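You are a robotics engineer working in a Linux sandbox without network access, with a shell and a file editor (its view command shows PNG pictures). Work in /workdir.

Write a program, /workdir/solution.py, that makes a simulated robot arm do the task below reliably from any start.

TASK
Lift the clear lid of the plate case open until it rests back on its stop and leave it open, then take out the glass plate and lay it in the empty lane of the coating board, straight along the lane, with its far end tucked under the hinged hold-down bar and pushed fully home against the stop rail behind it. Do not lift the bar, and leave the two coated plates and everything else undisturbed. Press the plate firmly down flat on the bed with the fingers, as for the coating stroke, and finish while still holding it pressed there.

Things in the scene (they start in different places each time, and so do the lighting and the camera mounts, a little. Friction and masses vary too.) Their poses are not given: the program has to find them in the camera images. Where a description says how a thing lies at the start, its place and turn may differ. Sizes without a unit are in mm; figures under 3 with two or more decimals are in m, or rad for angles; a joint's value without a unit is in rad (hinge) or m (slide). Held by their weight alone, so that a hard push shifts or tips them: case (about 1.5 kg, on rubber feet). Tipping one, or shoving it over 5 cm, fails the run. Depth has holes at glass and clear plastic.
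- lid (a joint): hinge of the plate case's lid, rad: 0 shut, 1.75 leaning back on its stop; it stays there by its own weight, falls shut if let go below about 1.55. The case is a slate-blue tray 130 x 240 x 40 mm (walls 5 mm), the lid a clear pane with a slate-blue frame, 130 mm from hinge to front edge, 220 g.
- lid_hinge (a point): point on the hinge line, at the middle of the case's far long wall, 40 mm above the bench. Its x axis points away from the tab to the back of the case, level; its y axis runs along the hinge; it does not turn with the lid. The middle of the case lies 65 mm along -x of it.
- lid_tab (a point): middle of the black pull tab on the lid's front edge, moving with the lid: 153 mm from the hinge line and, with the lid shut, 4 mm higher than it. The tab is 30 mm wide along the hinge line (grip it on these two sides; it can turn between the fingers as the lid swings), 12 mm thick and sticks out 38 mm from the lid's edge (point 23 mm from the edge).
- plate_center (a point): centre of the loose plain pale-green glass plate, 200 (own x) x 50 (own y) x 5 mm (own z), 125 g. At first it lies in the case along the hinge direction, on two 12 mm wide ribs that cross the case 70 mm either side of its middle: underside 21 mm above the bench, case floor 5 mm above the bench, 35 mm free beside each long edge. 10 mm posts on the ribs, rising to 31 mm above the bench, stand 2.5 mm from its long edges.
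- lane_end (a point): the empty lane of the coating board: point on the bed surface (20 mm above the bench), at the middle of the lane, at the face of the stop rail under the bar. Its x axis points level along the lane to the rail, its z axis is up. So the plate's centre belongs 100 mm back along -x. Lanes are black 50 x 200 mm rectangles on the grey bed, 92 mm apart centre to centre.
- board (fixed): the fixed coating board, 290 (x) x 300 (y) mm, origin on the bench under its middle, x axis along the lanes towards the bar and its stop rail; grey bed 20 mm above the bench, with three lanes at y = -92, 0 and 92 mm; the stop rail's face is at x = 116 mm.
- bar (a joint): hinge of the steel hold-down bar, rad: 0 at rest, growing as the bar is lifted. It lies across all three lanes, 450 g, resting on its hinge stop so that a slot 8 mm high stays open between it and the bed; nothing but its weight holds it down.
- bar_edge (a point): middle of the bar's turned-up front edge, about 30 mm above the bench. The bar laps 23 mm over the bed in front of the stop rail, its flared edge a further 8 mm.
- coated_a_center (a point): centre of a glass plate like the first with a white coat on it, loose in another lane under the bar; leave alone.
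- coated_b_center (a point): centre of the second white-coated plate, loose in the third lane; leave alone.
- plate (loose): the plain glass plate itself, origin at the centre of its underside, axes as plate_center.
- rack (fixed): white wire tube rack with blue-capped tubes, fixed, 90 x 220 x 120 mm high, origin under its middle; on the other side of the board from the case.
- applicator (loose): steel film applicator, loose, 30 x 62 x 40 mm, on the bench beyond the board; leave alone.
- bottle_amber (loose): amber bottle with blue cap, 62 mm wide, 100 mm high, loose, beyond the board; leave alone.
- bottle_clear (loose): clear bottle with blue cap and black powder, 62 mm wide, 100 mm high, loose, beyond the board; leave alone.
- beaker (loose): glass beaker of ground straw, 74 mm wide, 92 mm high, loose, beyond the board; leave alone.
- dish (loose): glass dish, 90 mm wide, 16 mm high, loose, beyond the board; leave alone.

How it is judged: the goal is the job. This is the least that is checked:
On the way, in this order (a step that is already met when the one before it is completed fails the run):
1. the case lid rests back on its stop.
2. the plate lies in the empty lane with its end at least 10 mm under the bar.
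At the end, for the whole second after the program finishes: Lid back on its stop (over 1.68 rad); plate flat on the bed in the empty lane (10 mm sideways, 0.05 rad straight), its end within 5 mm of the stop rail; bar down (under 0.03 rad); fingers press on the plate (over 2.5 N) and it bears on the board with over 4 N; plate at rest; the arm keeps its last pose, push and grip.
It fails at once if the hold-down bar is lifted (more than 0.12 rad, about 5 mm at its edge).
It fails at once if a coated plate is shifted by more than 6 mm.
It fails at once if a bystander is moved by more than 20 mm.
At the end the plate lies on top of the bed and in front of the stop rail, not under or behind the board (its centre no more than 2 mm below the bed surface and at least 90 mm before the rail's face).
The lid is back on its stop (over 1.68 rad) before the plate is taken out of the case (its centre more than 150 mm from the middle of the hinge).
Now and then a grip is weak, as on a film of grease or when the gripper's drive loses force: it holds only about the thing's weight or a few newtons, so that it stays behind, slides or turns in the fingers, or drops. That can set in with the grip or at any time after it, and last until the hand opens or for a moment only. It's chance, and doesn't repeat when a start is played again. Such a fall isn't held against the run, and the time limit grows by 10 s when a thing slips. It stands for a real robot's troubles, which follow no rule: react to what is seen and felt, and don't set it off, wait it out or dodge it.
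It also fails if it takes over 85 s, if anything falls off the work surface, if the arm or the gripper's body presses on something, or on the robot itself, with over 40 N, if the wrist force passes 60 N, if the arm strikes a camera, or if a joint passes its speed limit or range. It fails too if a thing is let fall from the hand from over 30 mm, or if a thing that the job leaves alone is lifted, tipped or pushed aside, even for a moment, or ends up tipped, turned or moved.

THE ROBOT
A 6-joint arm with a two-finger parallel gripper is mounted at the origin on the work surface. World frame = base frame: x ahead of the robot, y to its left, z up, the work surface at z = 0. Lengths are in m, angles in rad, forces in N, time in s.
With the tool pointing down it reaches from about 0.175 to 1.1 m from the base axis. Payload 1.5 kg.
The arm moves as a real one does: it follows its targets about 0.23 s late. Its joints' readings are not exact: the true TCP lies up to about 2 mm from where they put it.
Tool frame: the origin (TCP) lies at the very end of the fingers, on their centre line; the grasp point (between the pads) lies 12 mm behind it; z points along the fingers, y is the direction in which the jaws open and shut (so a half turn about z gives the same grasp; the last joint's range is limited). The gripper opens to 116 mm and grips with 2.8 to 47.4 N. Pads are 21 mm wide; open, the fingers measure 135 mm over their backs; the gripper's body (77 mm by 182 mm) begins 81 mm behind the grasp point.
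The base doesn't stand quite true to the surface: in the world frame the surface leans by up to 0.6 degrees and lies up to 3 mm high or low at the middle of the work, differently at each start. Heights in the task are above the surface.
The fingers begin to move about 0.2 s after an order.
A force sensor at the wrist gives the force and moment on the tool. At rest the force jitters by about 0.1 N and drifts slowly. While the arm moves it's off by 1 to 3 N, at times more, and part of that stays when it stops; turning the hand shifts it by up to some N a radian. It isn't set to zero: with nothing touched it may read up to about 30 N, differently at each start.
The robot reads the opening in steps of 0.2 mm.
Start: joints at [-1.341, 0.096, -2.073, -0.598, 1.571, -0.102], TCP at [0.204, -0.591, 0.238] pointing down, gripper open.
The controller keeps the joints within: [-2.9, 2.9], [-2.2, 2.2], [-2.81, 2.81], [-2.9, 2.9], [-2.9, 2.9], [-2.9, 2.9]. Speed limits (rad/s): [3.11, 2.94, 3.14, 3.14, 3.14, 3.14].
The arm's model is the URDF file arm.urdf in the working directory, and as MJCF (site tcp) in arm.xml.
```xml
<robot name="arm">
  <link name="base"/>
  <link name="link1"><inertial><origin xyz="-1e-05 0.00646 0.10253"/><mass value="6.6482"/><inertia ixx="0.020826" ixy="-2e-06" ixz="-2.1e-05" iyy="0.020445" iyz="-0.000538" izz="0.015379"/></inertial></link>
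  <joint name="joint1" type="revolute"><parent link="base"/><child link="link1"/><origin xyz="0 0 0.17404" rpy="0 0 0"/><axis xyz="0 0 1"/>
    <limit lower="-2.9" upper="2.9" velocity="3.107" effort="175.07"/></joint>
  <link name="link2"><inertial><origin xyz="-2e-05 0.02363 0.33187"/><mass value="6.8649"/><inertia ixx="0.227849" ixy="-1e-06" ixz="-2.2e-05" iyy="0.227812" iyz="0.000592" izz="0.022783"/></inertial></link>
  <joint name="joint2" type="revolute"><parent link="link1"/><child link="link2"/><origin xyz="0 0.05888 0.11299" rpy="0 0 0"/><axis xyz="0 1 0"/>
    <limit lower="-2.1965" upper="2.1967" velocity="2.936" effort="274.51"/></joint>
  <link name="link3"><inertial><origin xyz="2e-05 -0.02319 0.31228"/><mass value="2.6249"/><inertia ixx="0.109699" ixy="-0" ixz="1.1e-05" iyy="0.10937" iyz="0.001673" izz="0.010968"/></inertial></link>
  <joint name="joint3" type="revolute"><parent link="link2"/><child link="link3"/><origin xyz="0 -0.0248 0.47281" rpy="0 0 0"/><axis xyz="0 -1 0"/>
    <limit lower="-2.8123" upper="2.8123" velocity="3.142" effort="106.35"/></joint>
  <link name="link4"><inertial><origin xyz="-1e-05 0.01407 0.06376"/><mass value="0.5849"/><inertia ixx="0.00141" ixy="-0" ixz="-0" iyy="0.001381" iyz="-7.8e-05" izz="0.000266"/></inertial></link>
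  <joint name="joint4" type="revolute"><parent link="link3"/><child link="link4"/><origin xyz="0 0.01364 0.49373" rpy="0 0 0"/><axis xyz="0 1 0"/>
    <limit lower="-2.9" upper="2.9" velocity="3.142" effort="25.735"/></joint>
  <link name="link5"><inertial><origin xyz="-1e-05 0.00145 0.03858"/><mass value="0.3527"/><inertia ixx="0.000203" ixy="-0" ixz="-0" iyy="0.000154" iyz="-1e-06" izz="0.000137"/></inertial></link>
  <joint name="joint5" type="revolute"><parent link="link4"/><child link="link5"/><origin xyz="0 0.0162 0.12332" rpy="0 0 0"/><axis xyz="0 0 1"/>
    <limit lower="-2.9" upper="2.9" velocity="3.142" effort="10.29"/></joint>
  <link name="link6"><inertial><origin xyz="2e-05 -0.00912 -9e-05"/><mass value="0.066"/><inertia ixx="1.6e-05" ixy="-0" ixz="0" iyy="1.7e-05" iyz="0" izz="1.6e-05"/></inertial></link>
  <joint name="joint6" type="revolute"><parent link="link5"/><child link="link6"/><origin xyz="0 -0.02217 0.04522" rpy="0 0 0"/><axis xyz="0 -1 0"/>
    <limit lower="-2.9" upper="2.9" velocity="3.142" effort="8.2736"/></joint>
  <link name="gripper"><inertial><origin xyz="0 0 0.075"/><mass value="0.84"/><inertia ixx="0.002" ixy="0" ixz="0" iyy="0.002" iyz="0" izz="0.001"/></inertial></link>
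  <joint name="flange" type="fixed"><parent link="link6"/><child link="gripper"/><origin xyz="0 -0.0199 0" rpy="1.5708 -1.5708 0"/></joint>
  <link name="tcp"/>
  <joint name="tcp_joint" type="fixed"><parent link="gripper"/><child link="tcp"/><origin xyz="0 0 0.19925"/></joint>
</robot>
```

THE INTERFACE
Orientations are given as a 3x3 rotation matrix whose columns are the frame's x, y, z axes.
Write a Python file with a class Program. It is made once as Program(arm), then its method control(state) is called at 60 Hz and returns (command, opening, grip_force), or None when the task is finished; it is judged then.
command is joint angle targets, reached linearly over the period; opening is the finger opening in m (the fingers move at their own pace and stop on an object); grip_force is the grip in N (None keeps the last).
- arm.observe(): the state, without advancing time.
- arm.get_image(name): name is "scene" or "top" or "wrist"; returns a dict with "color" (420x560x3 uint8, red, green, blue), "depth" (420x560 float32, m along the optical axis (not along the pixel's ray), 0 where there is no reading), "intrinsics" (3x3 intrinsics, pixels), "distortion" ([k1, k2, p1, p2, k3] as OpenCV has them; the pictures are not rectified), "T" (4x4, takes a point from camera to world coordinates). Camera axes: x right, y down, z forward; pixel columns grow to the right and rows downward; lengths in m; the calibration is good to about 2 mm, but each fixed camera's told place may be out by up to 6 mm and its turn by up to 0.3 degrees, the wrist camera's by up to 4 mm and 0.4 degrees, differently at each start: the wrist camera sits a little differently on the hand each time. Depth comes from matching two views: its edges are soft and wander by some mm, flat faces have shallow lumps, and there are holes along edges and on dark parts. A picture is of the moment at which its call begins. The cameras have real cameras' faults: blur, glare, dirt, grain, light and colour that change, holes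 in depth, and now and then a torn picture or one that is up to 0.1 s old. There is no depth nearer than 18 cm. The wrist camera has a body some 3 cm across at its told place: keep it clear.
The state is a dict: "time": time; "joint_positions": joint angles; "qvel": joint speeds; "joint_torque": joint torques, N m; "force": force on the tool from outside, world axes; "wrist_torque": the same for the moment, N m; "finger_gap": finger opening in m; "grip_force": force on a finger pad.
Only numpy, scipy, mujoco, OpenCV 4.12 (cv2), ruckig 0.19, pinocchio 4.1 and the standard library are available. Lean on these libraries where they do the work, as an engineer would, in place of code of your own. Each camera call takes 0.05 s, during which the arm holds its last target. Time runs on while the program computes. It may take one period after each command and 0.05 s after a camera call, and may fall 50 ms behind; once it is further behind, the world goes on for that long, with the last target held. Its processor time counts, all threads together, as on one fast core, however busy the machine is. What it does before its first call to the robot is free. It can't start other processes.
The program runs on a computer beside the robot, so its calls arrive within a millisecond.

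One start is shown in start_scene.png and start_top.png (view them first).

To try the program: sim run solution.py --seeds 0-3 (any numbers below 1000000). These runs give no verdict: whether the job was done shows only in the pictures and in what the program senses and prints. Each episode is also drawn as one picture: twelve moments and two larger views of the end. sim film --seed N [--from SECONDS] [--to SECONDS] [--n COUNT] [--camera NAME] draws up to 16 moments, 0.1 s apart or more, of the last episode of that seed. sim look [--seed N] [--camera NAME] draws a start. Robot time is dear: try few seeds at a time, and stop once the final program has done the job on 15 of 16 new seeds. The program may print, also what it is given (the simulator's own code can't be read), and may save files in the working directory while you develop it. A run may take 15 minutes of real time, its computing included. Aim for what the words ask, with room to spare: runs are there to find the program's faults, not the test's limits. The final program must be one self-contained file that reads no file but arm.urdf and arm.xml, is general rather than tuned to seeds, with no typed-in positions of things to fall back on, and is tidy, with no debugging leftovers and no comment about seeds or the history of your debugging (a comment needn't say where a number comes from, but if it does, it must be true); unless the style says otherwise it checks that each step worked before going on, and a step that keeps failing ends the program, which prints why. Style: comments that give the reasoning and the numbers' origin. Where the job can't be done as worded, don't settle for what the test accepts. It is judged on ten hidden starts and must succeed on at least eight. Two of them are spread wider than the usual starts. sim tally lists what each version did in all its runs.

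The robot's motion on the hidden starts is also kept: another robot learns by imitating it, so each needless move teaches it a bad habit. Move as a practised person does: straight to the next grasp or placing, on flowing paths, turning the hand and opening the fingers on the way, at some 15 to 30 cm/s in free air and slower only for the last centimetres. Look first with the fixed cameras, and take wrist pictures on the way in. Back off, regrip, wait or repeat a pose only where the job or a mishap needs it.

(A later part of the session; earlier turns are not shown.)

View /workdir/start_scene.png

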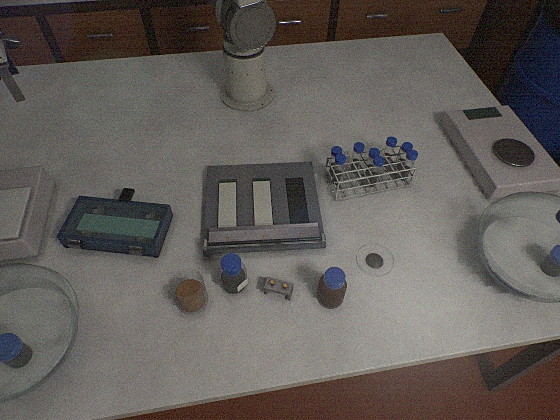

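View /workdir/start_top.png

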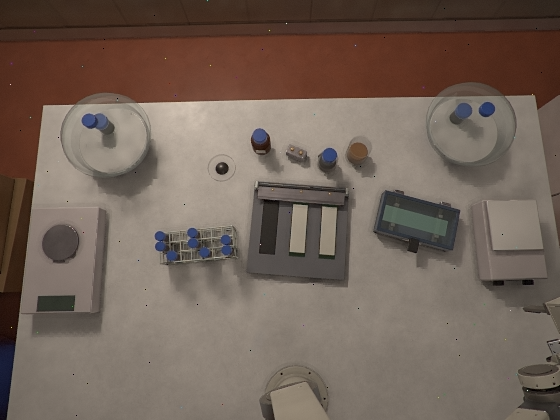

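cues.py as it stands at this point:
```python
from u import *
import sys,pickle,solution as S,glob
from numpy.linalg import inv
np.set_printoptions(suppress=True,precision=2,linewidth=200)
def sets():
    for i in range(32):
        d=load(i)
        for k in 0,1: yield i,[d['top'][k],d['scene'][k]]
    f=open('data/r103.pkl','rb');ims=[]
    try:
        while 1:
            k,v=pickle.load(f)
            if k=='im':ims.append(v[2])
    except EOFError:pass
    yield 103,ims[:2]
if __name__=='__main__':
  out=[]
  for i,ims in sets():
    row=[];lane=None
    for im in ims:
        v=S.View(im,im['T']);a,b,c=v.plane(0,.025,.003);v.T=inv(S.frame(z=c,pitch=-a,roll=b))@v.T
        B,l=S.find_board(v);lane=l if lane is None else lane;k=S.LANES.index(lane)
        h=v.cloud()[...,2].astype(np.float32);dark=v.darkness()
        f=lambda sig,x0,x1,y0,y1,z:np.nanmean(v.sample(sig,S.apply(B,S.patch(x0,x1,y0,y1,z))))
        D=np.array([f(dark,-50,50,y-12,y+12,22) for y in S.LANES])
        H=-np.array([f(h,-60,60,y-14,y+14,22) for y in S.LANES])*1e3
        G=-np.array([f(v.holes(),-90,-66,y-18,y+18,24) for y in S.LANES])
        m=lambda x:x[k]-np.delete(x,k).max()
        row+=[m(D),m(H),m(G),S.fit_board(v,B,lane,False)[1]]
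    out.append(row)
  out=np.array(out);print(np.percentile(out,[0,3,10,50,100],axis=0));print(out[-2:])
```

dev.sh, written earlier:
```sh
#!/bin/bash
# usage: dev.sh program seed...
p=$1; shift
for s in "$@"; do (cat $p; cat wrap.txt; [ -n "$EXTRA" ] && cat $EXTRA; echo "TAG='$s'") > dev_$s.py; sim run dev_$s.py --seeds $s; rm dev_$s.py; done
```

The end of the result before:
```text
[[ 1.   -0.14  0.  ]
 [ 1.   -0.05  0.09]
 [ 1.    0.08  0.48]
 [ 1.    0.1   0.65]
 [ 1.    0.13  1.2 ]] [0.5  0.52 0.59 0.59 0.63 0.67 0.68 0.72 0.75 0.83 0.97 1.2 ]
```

```bash
cd /workdir && (cat solution.py; cat <<'E'

_B=Program
class Program(_B):
    def survey(s):
        n=[0];real=s.arm
        class A:
            def observe(_): return real.observe()
            def get_image(_,k): n[0]+=1;return real.get_image(k)
        s.arm=A()
        super().survey()
        pl=s.facing_out(s.case@frame(*PLATE_IN_CASE,yaw=np.pi/2));gr,o=s.plan_grasp(pl);s.held=inv(gr);y,h=s.plan_slide()
        s.plan_carry(coords(at_height(pl@gr,.072)),coords(s.on_bed(SET_DOWN-.014,y,.052)))
        raise Failure('OK images %d mount %.2f lane %d slide %.3f %.2f case %s board %s tall %d'%(n[0],s.mount_score,s.lane,y,h,coords(s.case)[[0,1,3]].round(2),coords(s.board)[[0,1,3]].round(2),len(s.tall_things)))
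E
) > surv.py; sim run surv.py --seeds 223 | grep -i 'stopped\|error' && { for r in 232-239 240-247 248-255 256-263; do sim run surv.py --seeds $r > o_$r.txt & done; wait; cat o_2*.txt | grep -i 'stopped\|error\|Trace' | cut -c22-; rm o_2*.txt; }
```

```text
    Stopped at 0.0 s: OK images 3 mount 1.00 lane 92 slide 0.092 -0.00 case [0.52 0.44 0.34] board [ 0.56 -0.   -0.06] tall 5
 OK images 3 mount 0.93 lane 0 slide 0.000 -0.00 case [0.56 0.41 0.1 ] board [ 0.53  0.01 -0.07] tall 7
 OK images 3 mount 1.00 lane -92 slide -0.092 -0.00 case [0.46 0.41 0.13] board [ 0.5   0.   -0.01] tall 6
 OK images 3 mount 1.00 lane -92 slide -0.092 -0.00 case [ 0.53 -0.38  0.27] board [ 0.55  0.   -0.06] tall 9
 OK images 3 mount 1.00 lane 0 slide 0.000 -0.00 case [0.57 0.31 0.19] board [ 0.56 -0.01  0.07] tall 7
 OK images 3 mount 1.00 lane -92 slide -0.080 -0.04 case [ 0.57 -0.32  0.32] board [ 0.52 -0.02  0.08] tall 8
 OK images 3 mount 1.00 lane -92 slide -0.092 -0.00 case [ 0.56 -0.4  -0.28] board [0.52 0.01 0.03] tall 7
 OK images 3 mount 0.97 lane -92 slide -0.084 0.04 case [ 0.5  -0.32  0.17] board [ 0.5  -0.01 -0.02] tall 5
 OK images 3 mount 1.00 lane 0 slide 0.000 -0.00 case [ 0.58  0.42 -0.12] board [0.5  0.02 0.11] tall 6
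 OK images 3 mount 1.00 lane 0 slide 0.000 -0.00 case [0.56 0.39 0.28] board [ 0.51 -0.01 -0.02] tall 6
 OK images 3 mount 1.00 lane -92 slide -0.092 -0.00 case [ 0.64  0.32 -0.48] board [ 0.5   0.02 -0.1 ] tall 6
 OK images 3 mount 1.00 lane 92 slide 0.092 -0.00 case [0.53 0.4  0.13] board [0.53 0.02 0.12] tall 5
 OK images 3 mount 1.00 lane -92 slide -0.084 -0.00 case [ 0.46 -0.31  0.14] board [ 0.5  -0.01  0.04] tall 7
 OK images 3 mount 0.97 lane -92 slide -0.092 -0.00 case [ 0.51  0.36 -0.15] board [ 0.53 -0.   -0.11] tall 6
 OK images 3 mount 0.80 lane 0 slide 0.000 -0.00 case [ 0.45 -0.37 -0.28] board [ 0.52 -0.01  0.06] tall 8
 OK images 3 mount 1.00 lane -92 slide -0.092 -0.00 case [ 0.63 -0.34 -0.29] board [0.54 0.01 0.02] tall 7
 OK images 3 mount 0.87 lane -92 slide -0.092 -0.00 case [ 0.45 -0.4  -0.44] board [0.54 0.01 0.08] tall 8
 OK images 3 mount 1.00 lane -92 slide -0.092 -0.00 case [ 0.47  0.33 -0.14] board [ 0.56  0.02 -0.13] tall 6
 OK images 3 mount 0.87 lane 0 slide 0.000 -0.00 case [0.56 0.46 0.45] board [ 0.51  0.01 -0.08] tall 6
 OK images 3 mount 1.00 lane 92 slide 0.092 -0.00 case [0.59 0.35 0.27] board [0.53 0.   0.02] tall 7
 OK images 3 mount 1.00 lane 0 slide 0.000 -0.00 case [ 0.58 -0.32  0.15] board [0.51 0.   0.06] tall 8
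 OK images 3 mount 1.00 lane 0 slide 0.000 -0.00 case [ 0.45  0.32 -0.09] board [ 0.53  0.   -0.09] tall 7
 OK images 3 mount 1.00 lane -92 slide -0.092 -0.00 case [ 0.51  0.4  -0.25] board [ 0.55 -0.    0.02] tall 7
 OK images 3 mount 1.00 lane 0 slide 0.000 -0.00 case [ 0.57 -0.39  0.21] board [ 0.55  0.02 -0.01] tall 6
 OK images 3 mount 0.87 lane -92 slide -0.092 -0.00 case [ 0.42 -0.31  0.11] board [0.55 0.02 0.12] tall 8
 OK images 3 mount 0.93 lane 0 slide 0.000 -0.00 case [ 0.48 -0.33 -0.35] board [ 0.52  0.02 -0.11] tall 6
 OK images 3 mount 0.97 lane 0 slide 0.000 -0.00 case [ 0.53 -0.35 -0.03] board [ 0.54 -0.    0.05] tall 7
 OK images 3 mount 1.00 lane 0 slide 0.000 -0.00 case [0.48 0.42 0.28] board [ 0.56  0.01 -0.12] tall 5
 OK images 3 mount 1.00 lane 92 slide 0.092 -0.00 case [ 0.49 -0.29  0.21] board [ 0.52  0.   -0.09] tall 5
 OK images 3 mount 1.00 lane 92 slide 0.092 -0.00 case [0.5  0.38 0.35] board [0.55 0.01 0.08] tall 7
 OK images 3 mount 1.00 lane -92 slide -0.092 -0.00 case [ 0.51 -0.37 -0.41] board [ 0.52 -0.01  0.03] tall 7
```

```bash
cd /workdir && sim tally | tail -12; cat > cl.py <<'E'
from cues import *
class A:
    def __init__(s,d): s.d=d
    def observe(s): return s.d['state']
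    def get_image(s,n): return s.d[n][0]
f=open('data/r223.pkl','rb');ims=[]
try:
    while 1:
        k,v=pickle.load(f)
        if k=='im':ims.append(v[2])
except EOFError:pass
D=[load(i) for i in range(32)];d=dict(D[0]);d['top']=[ims[0]];d['scene']=[ims[1]];D.append(d)
o=[]
for d in D:
    p=S.Program(A(d));p.survey();pl=p.case@S.frame(*S.PLATE_IN_CASE,yaw=np.pi/2);T=np.concatenate(p.tall_things)
    o.append([S.clearance(S.placed(S.at_height(pl,.078),S.PLATE),T),S.clearance(S.placed(p.case,S.CASE),T),min(S.clearance(S.placed(p.on_bed(x,y,.05),S.PLATE),T) for y in(-.092,.092) for x in (-.1,-.046))])
print((np.sort(o,0)[:6]*1e3).T,np.array(o[-1])*1e3)
E
python3 cl.py
```

```text
version 30, dev_14.py: 1 runs, on seeds 14; peak wrist force 20 N, highest fall 57 mm, largest shift of a thing to be left alone 0 mm
version 31, dev_15.py: 1 runs, on seeds 15; peak wrist force 18 N, highest fall 35 mm, largest shift of a thing to be left alone 0 mm
version 32, dev_15.py: 1 runs, on seeds 15; peak wrist force 18 N, highest fall 29 mm, largest shift of a thing to be left alone 0 mm
version 33, dev_16.py: 1 runs, on seeds 16; peak wrist force 22 N, highest fall 22 mm, largest shift of a thing to be left alone 0 mm
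version 34, dev_18.py: 1 runs, on seeds 18; peak wrist force 19 N, highest fall 2 mm, largest shift of a thing to be left alone 0 mm
version 35, solution.py: 4 runs, on seeds 100-103; peak wrist force 19 N, highest fall 2 mm, largest shift of a thing to be left alone 0 mm
version 36, dev_103.py: 1 runs, on seeds 103; peak wrist force 0 N, highest fall 0 mm, largest shift of a thing to be left alone 0 mm
version 37, dev_103.py: 1 runs, on seeds 103; peak wrist force 20 N, highest fall 3 mm, largest shift of a thing to be left alone 0 mm
version 38, surv.py: 32 runs, on seeds 200-231; peak wrist force 0 N, highest fall 0 mm, largest shift of a thing to be left alone 0 mm
version 39, dev_223.py: 1 runs, on seeds 223; peak wrist force 0 N, highest fall 0 mm, largest shift of a thing to be left alone 0 mm
version 40, surv.py: 31 runs, on seeds 223,232-234,236-250,252-263; peak wrist force 0 N, highest fall 0 mm, largest shift of a thing to be left alone 0 mm
The program as it stands hasn't run.
[[41.57 44.44 47.07 49.67 52.77 52.89]
 [ 9.97 10.14 25.68 26.26 26.65 26.88]
 [32.9  36.4  42.84 58.39 66.37 68.02]] [ 66.56  34.3  112.32]
```

```bash
cd /workdir && sim run surv.py --seeds 235; sim run solution.py --seeds 300-303
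```

```text
seed 235: ran (1.69 s, 0.24 s of it while the program computed)
  peaks (forces smoothed over 0.04 s; joint_speed as a share of its limit): {'wrist_N': 0.02, 'joint_speed': 0.0}
  printed:
    Stopped at 0.0 s: OK images 3 mount 0.97 lane -92 slide -0.092 -0.00 case [ 0.47 -0.32 -0.1 ] board [ 0.53 -0.02 -0.11] tall 8
1 run
seed 300: ran (23.02 s, 0.16 s of it while the program computed)
  peaks (forces smoothed over 0.04 s; joint_speed as a share of its limit): {'wrist_N': 18.47, 'joint_speed': 0.49}
  printed:
    Done at 21.7 s: plate home, pressed with 13 N
seed 301: ran (23.61 s, 0.16 s of it while the program computed)
  peaks (forces smoothed over 0.04 s; joint_speed as a share of its limit): {'wrist_N': 20.41, 'joint_speed': 0.49}
  printed:
    Done at 22.3 s: plate home, pressed with 13 N
seed 302: ran (23.01 s, 0.16 s of it while the program computed)
  peaks (forces smoothed over 0.04 s; joint_speed as a share of its limit): {'wrist_N': 20.84, 'joint_speed': 0.5}
  printed:
    Done at 21.7 s: plate home, pressed with 13 N
seed 303: ran (22.97 s, 0.2 s of it while the program computed)
  peaks (forces smoothed over 0.04 s; joint_speed as a share of its limit): {'wrist_N': 20.59, 'joint_speed': 0.49}
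  printed:
    Done at 21.7 s: plate home, pressed with 13 N
seed 300 drawn, picture: /workdir/pics/film_143_300.png
seed 301 drawn, picture: /workdir/pics/film_143_301.png
seed 302 drawn, picture: /workdir/pics/film_143_302.png
seed 303 drawn, picture: /workdir/pics/film_143_303.png
4 run
```

```bash
cd /workdir && cat > ends.py <<'E'
import cv2,numpy as np,sys,glob,os
o=[]
for s in sys.argv[1:]:
    f=max(glob.glob('pics/film_*_%s.png'%s),key=os.path.getmtime);im=cv2.imread(f)
    w=im[675:,:600];t=cv2.resize(im[675+100:675+340,600+140:600+460],(600,450));sc=cv2.resize(im[450:675,900:],(600,450))
    r=np.hstack([w,t,sc]);r=np.clip(r*(110/np.median(r)),0,255).astype(np.uint8);cv2.putText(r,s,(5,60),0,1.2,(0,0,255),2);o.append(cv2.resize(r,None,fx=.85,fy=.85))
cv2.imwrite('a.png',np.vstack(o))
E
python3 ends.py 300 301 302 303
```

View /workdir/a.png

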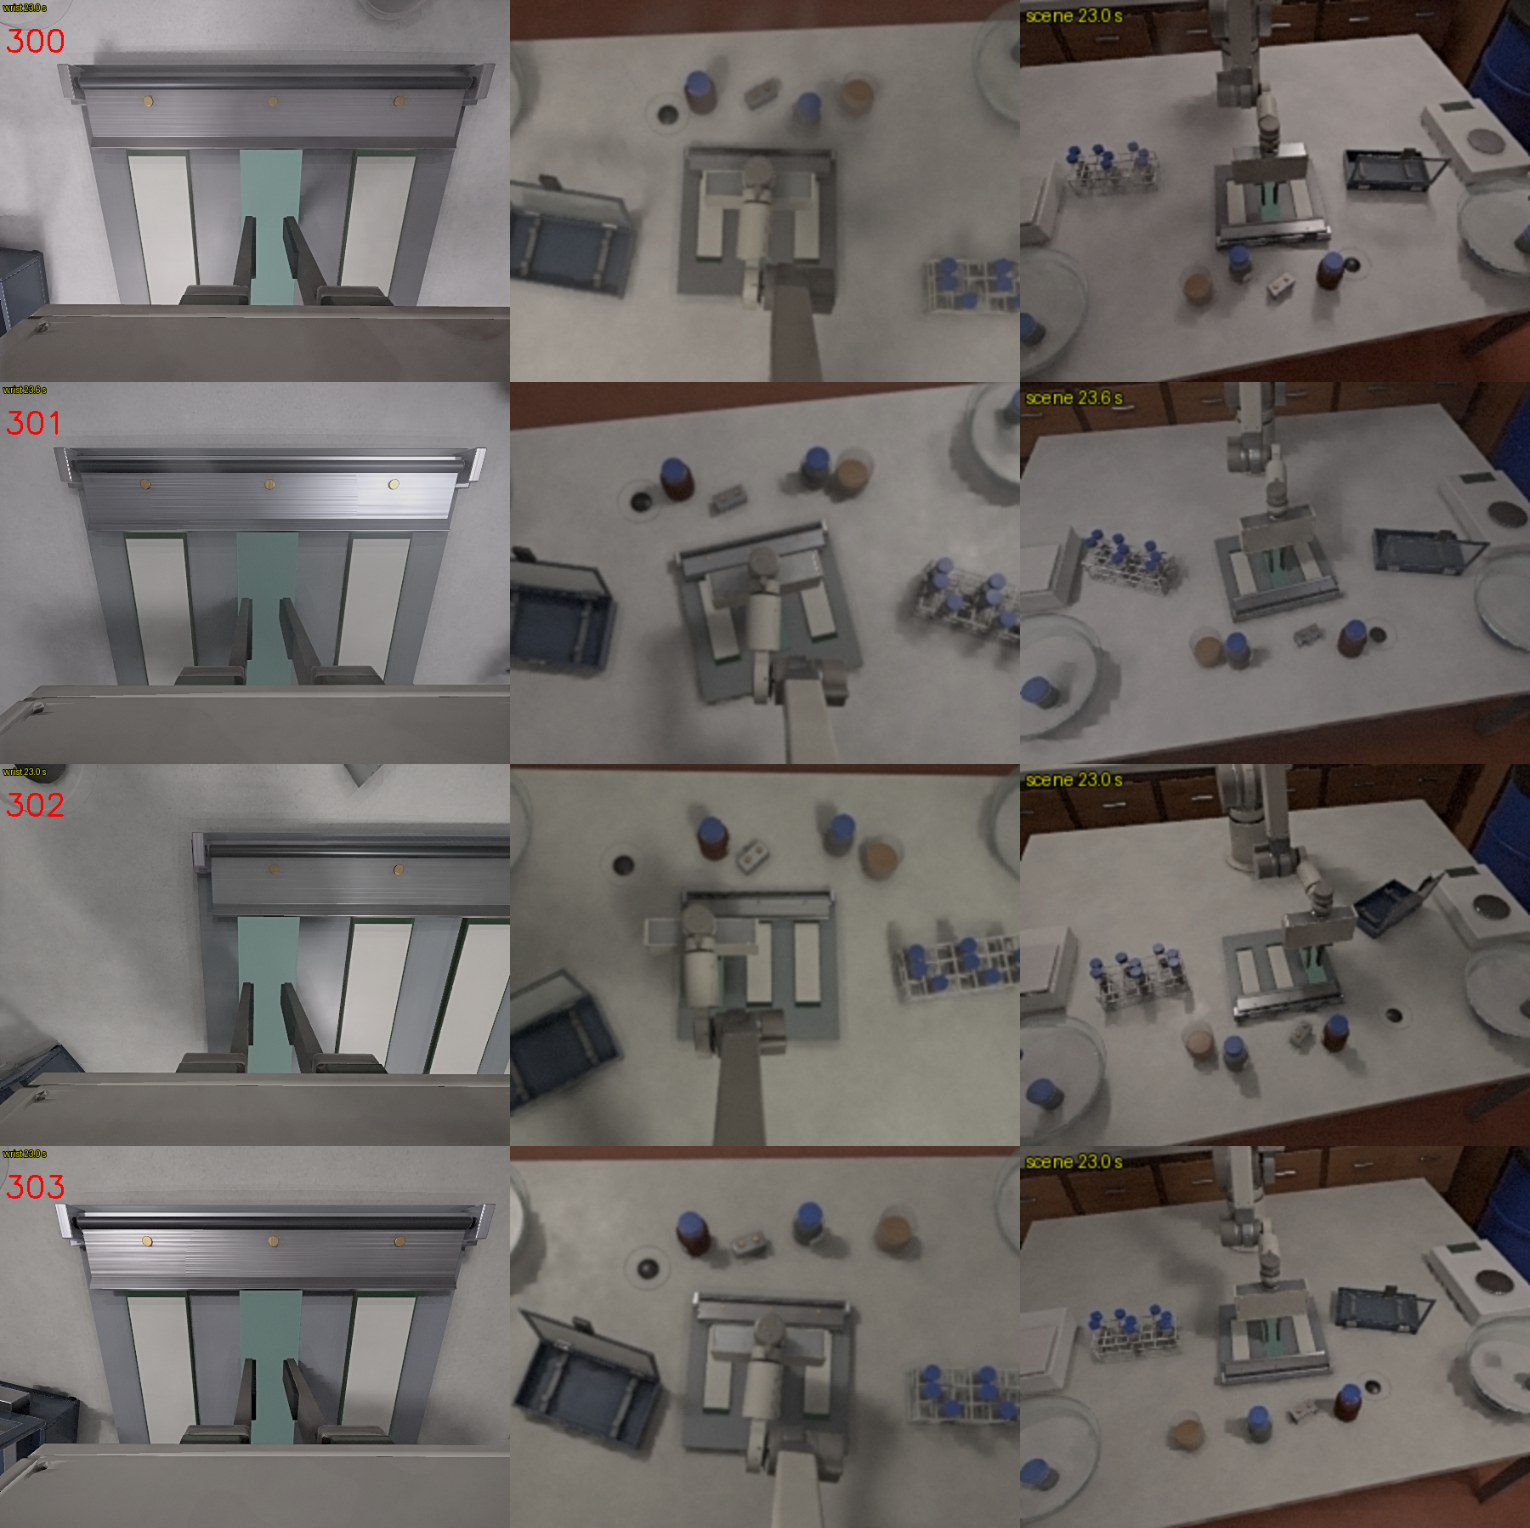

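```bash
cd /workdir && sim run solution.py --seeds 304-307 | grep -v 'printed:\|drawn' | sed 's/(forces smoothed.*limit)//'; python3 ends.py 304 305 306 307
cat > after.txt <<'E'
_P3=Program
class Program(_P3):
    def press(s):
        h=s.hand;z=h.force[2]
        yield from super().press()
        f=[]
        for _ in range(6):
            yield from h.pause(.3);f.append(h.force[2])
        h.shift([0,0,.05],.05);yield from h.pause(.8);z=h.force[2]
        print('  press after finish',np.round(np.array(f)-z,1))
        h.move(s.on_bed(-.11,s.lane*MM*.5,.11),.2);yield from h.arrive();yield from h.pause(.3)
        v=s.wrist_view();H=v.holes()
        for y in LANES:
            r=rectangle(-84,0,y-20,y+20,25)[[3]]
            T,k=fit_outline(v,[(H,r)],s.board,(.02,0,0,0,0,0));print('  near end of lane',y,'(ours)'*(y==s.lane),round(coords(inv(s.board)@T)[0]*1e3,1),k)
E
EXTRA=after.txt ./dev.sh solution.py 236 238 | grep -v 'printed:\|drawn\|refine\|grasp'
```

View /workdir/a.png

```text
seed 304: ran (23.14 s, 0.21 s of it while the program computed)
  peaks : {'wrist_N': 18.05, 'joint_speed': 0.5}
    Done at 21.8 s: plate home, pressed with 13 N
seed 305: ran (32.94 s, 0.17 s of it while the program computed)
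  peaks : {'wrist_N': 17.89, 'joint_speed': 0.5}
    At 18.9 s: the plate stuck or slipped short of the rail; trying again
    At 23.3 s: the plate stuck or slipped short of the rail; trying again
    Done at 31.6 s: plate home, pressed with 13 N
seed 306: ran (22.95 s, 0.08 s of it while the program computed)
  peaks : {'wrist_N': 17.63, 'joint_speed': 0.5}
    Done at 21.6 s: plate home, pressed with 12 N
seed 307: ran (22.64 s, 0.12 s of it while the program computed)
  peaks : {'wrist_N': 17.93, 'joint_speed': 0.5}
    Done at 21.3 s: plate home, pressed with 12 N
4 run
seed 236: ran (27.08 s, 0.15 s of it while the program computed)
  peaks (forces smoothed over 0.04 s; joint_speed as a share of its limit): {'wrist_N': 15.04, 'joint_speed': 0.5}
    15.38 laid; held [  0.6   0.2   6.    0.5  -0.1 130.9]
      bed error -0.4
    19.25 home: hand-hold_at [16.9  0.3  1. ]
      on bed [16.   0.5 -0.3]
    Done at 21.2 s: plate home, pressed with 11 N
      press height [16.5  0.4  4.7] mount score 1.0
      press after finish [10.8 10.8 10.7 10.9 10.8 10.7]
      near end of lane -92  -1.2 1.0
      near end of lane 0 (ours) -0.0 1.0
      near end of lane 92  -1.2 1.0
1 run
seed 238: ran (25.3 s, 0.13 s of it while the program computed)
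  peaks (forces smoothed over 0.04 s; joint_speed as a share of its limit): {'wrist_N': 18.8, 'joint_speed': 0.5}
    13.65 laid; held [  -0.2    0.     6.     0.4    0.1 -130.9]
      bed error 0.0
    17.45 home: hand-hold_at [17.8  0.3  1.3]
      on bed [16.   0.5  1.4]
    Done at 19.4 s: plate home, pressed with 12 N
      press height [17.3  0.5  5. ] mount score 1.0
      press after finish [12.5 12.5 12.5 12.5 12.4 12.5]
      near end of lane -92 (ours) 1.4 1.0
      near end of lane 0  0.3 1.0
      near end of lane 92  0.4 1.0
1 run
```

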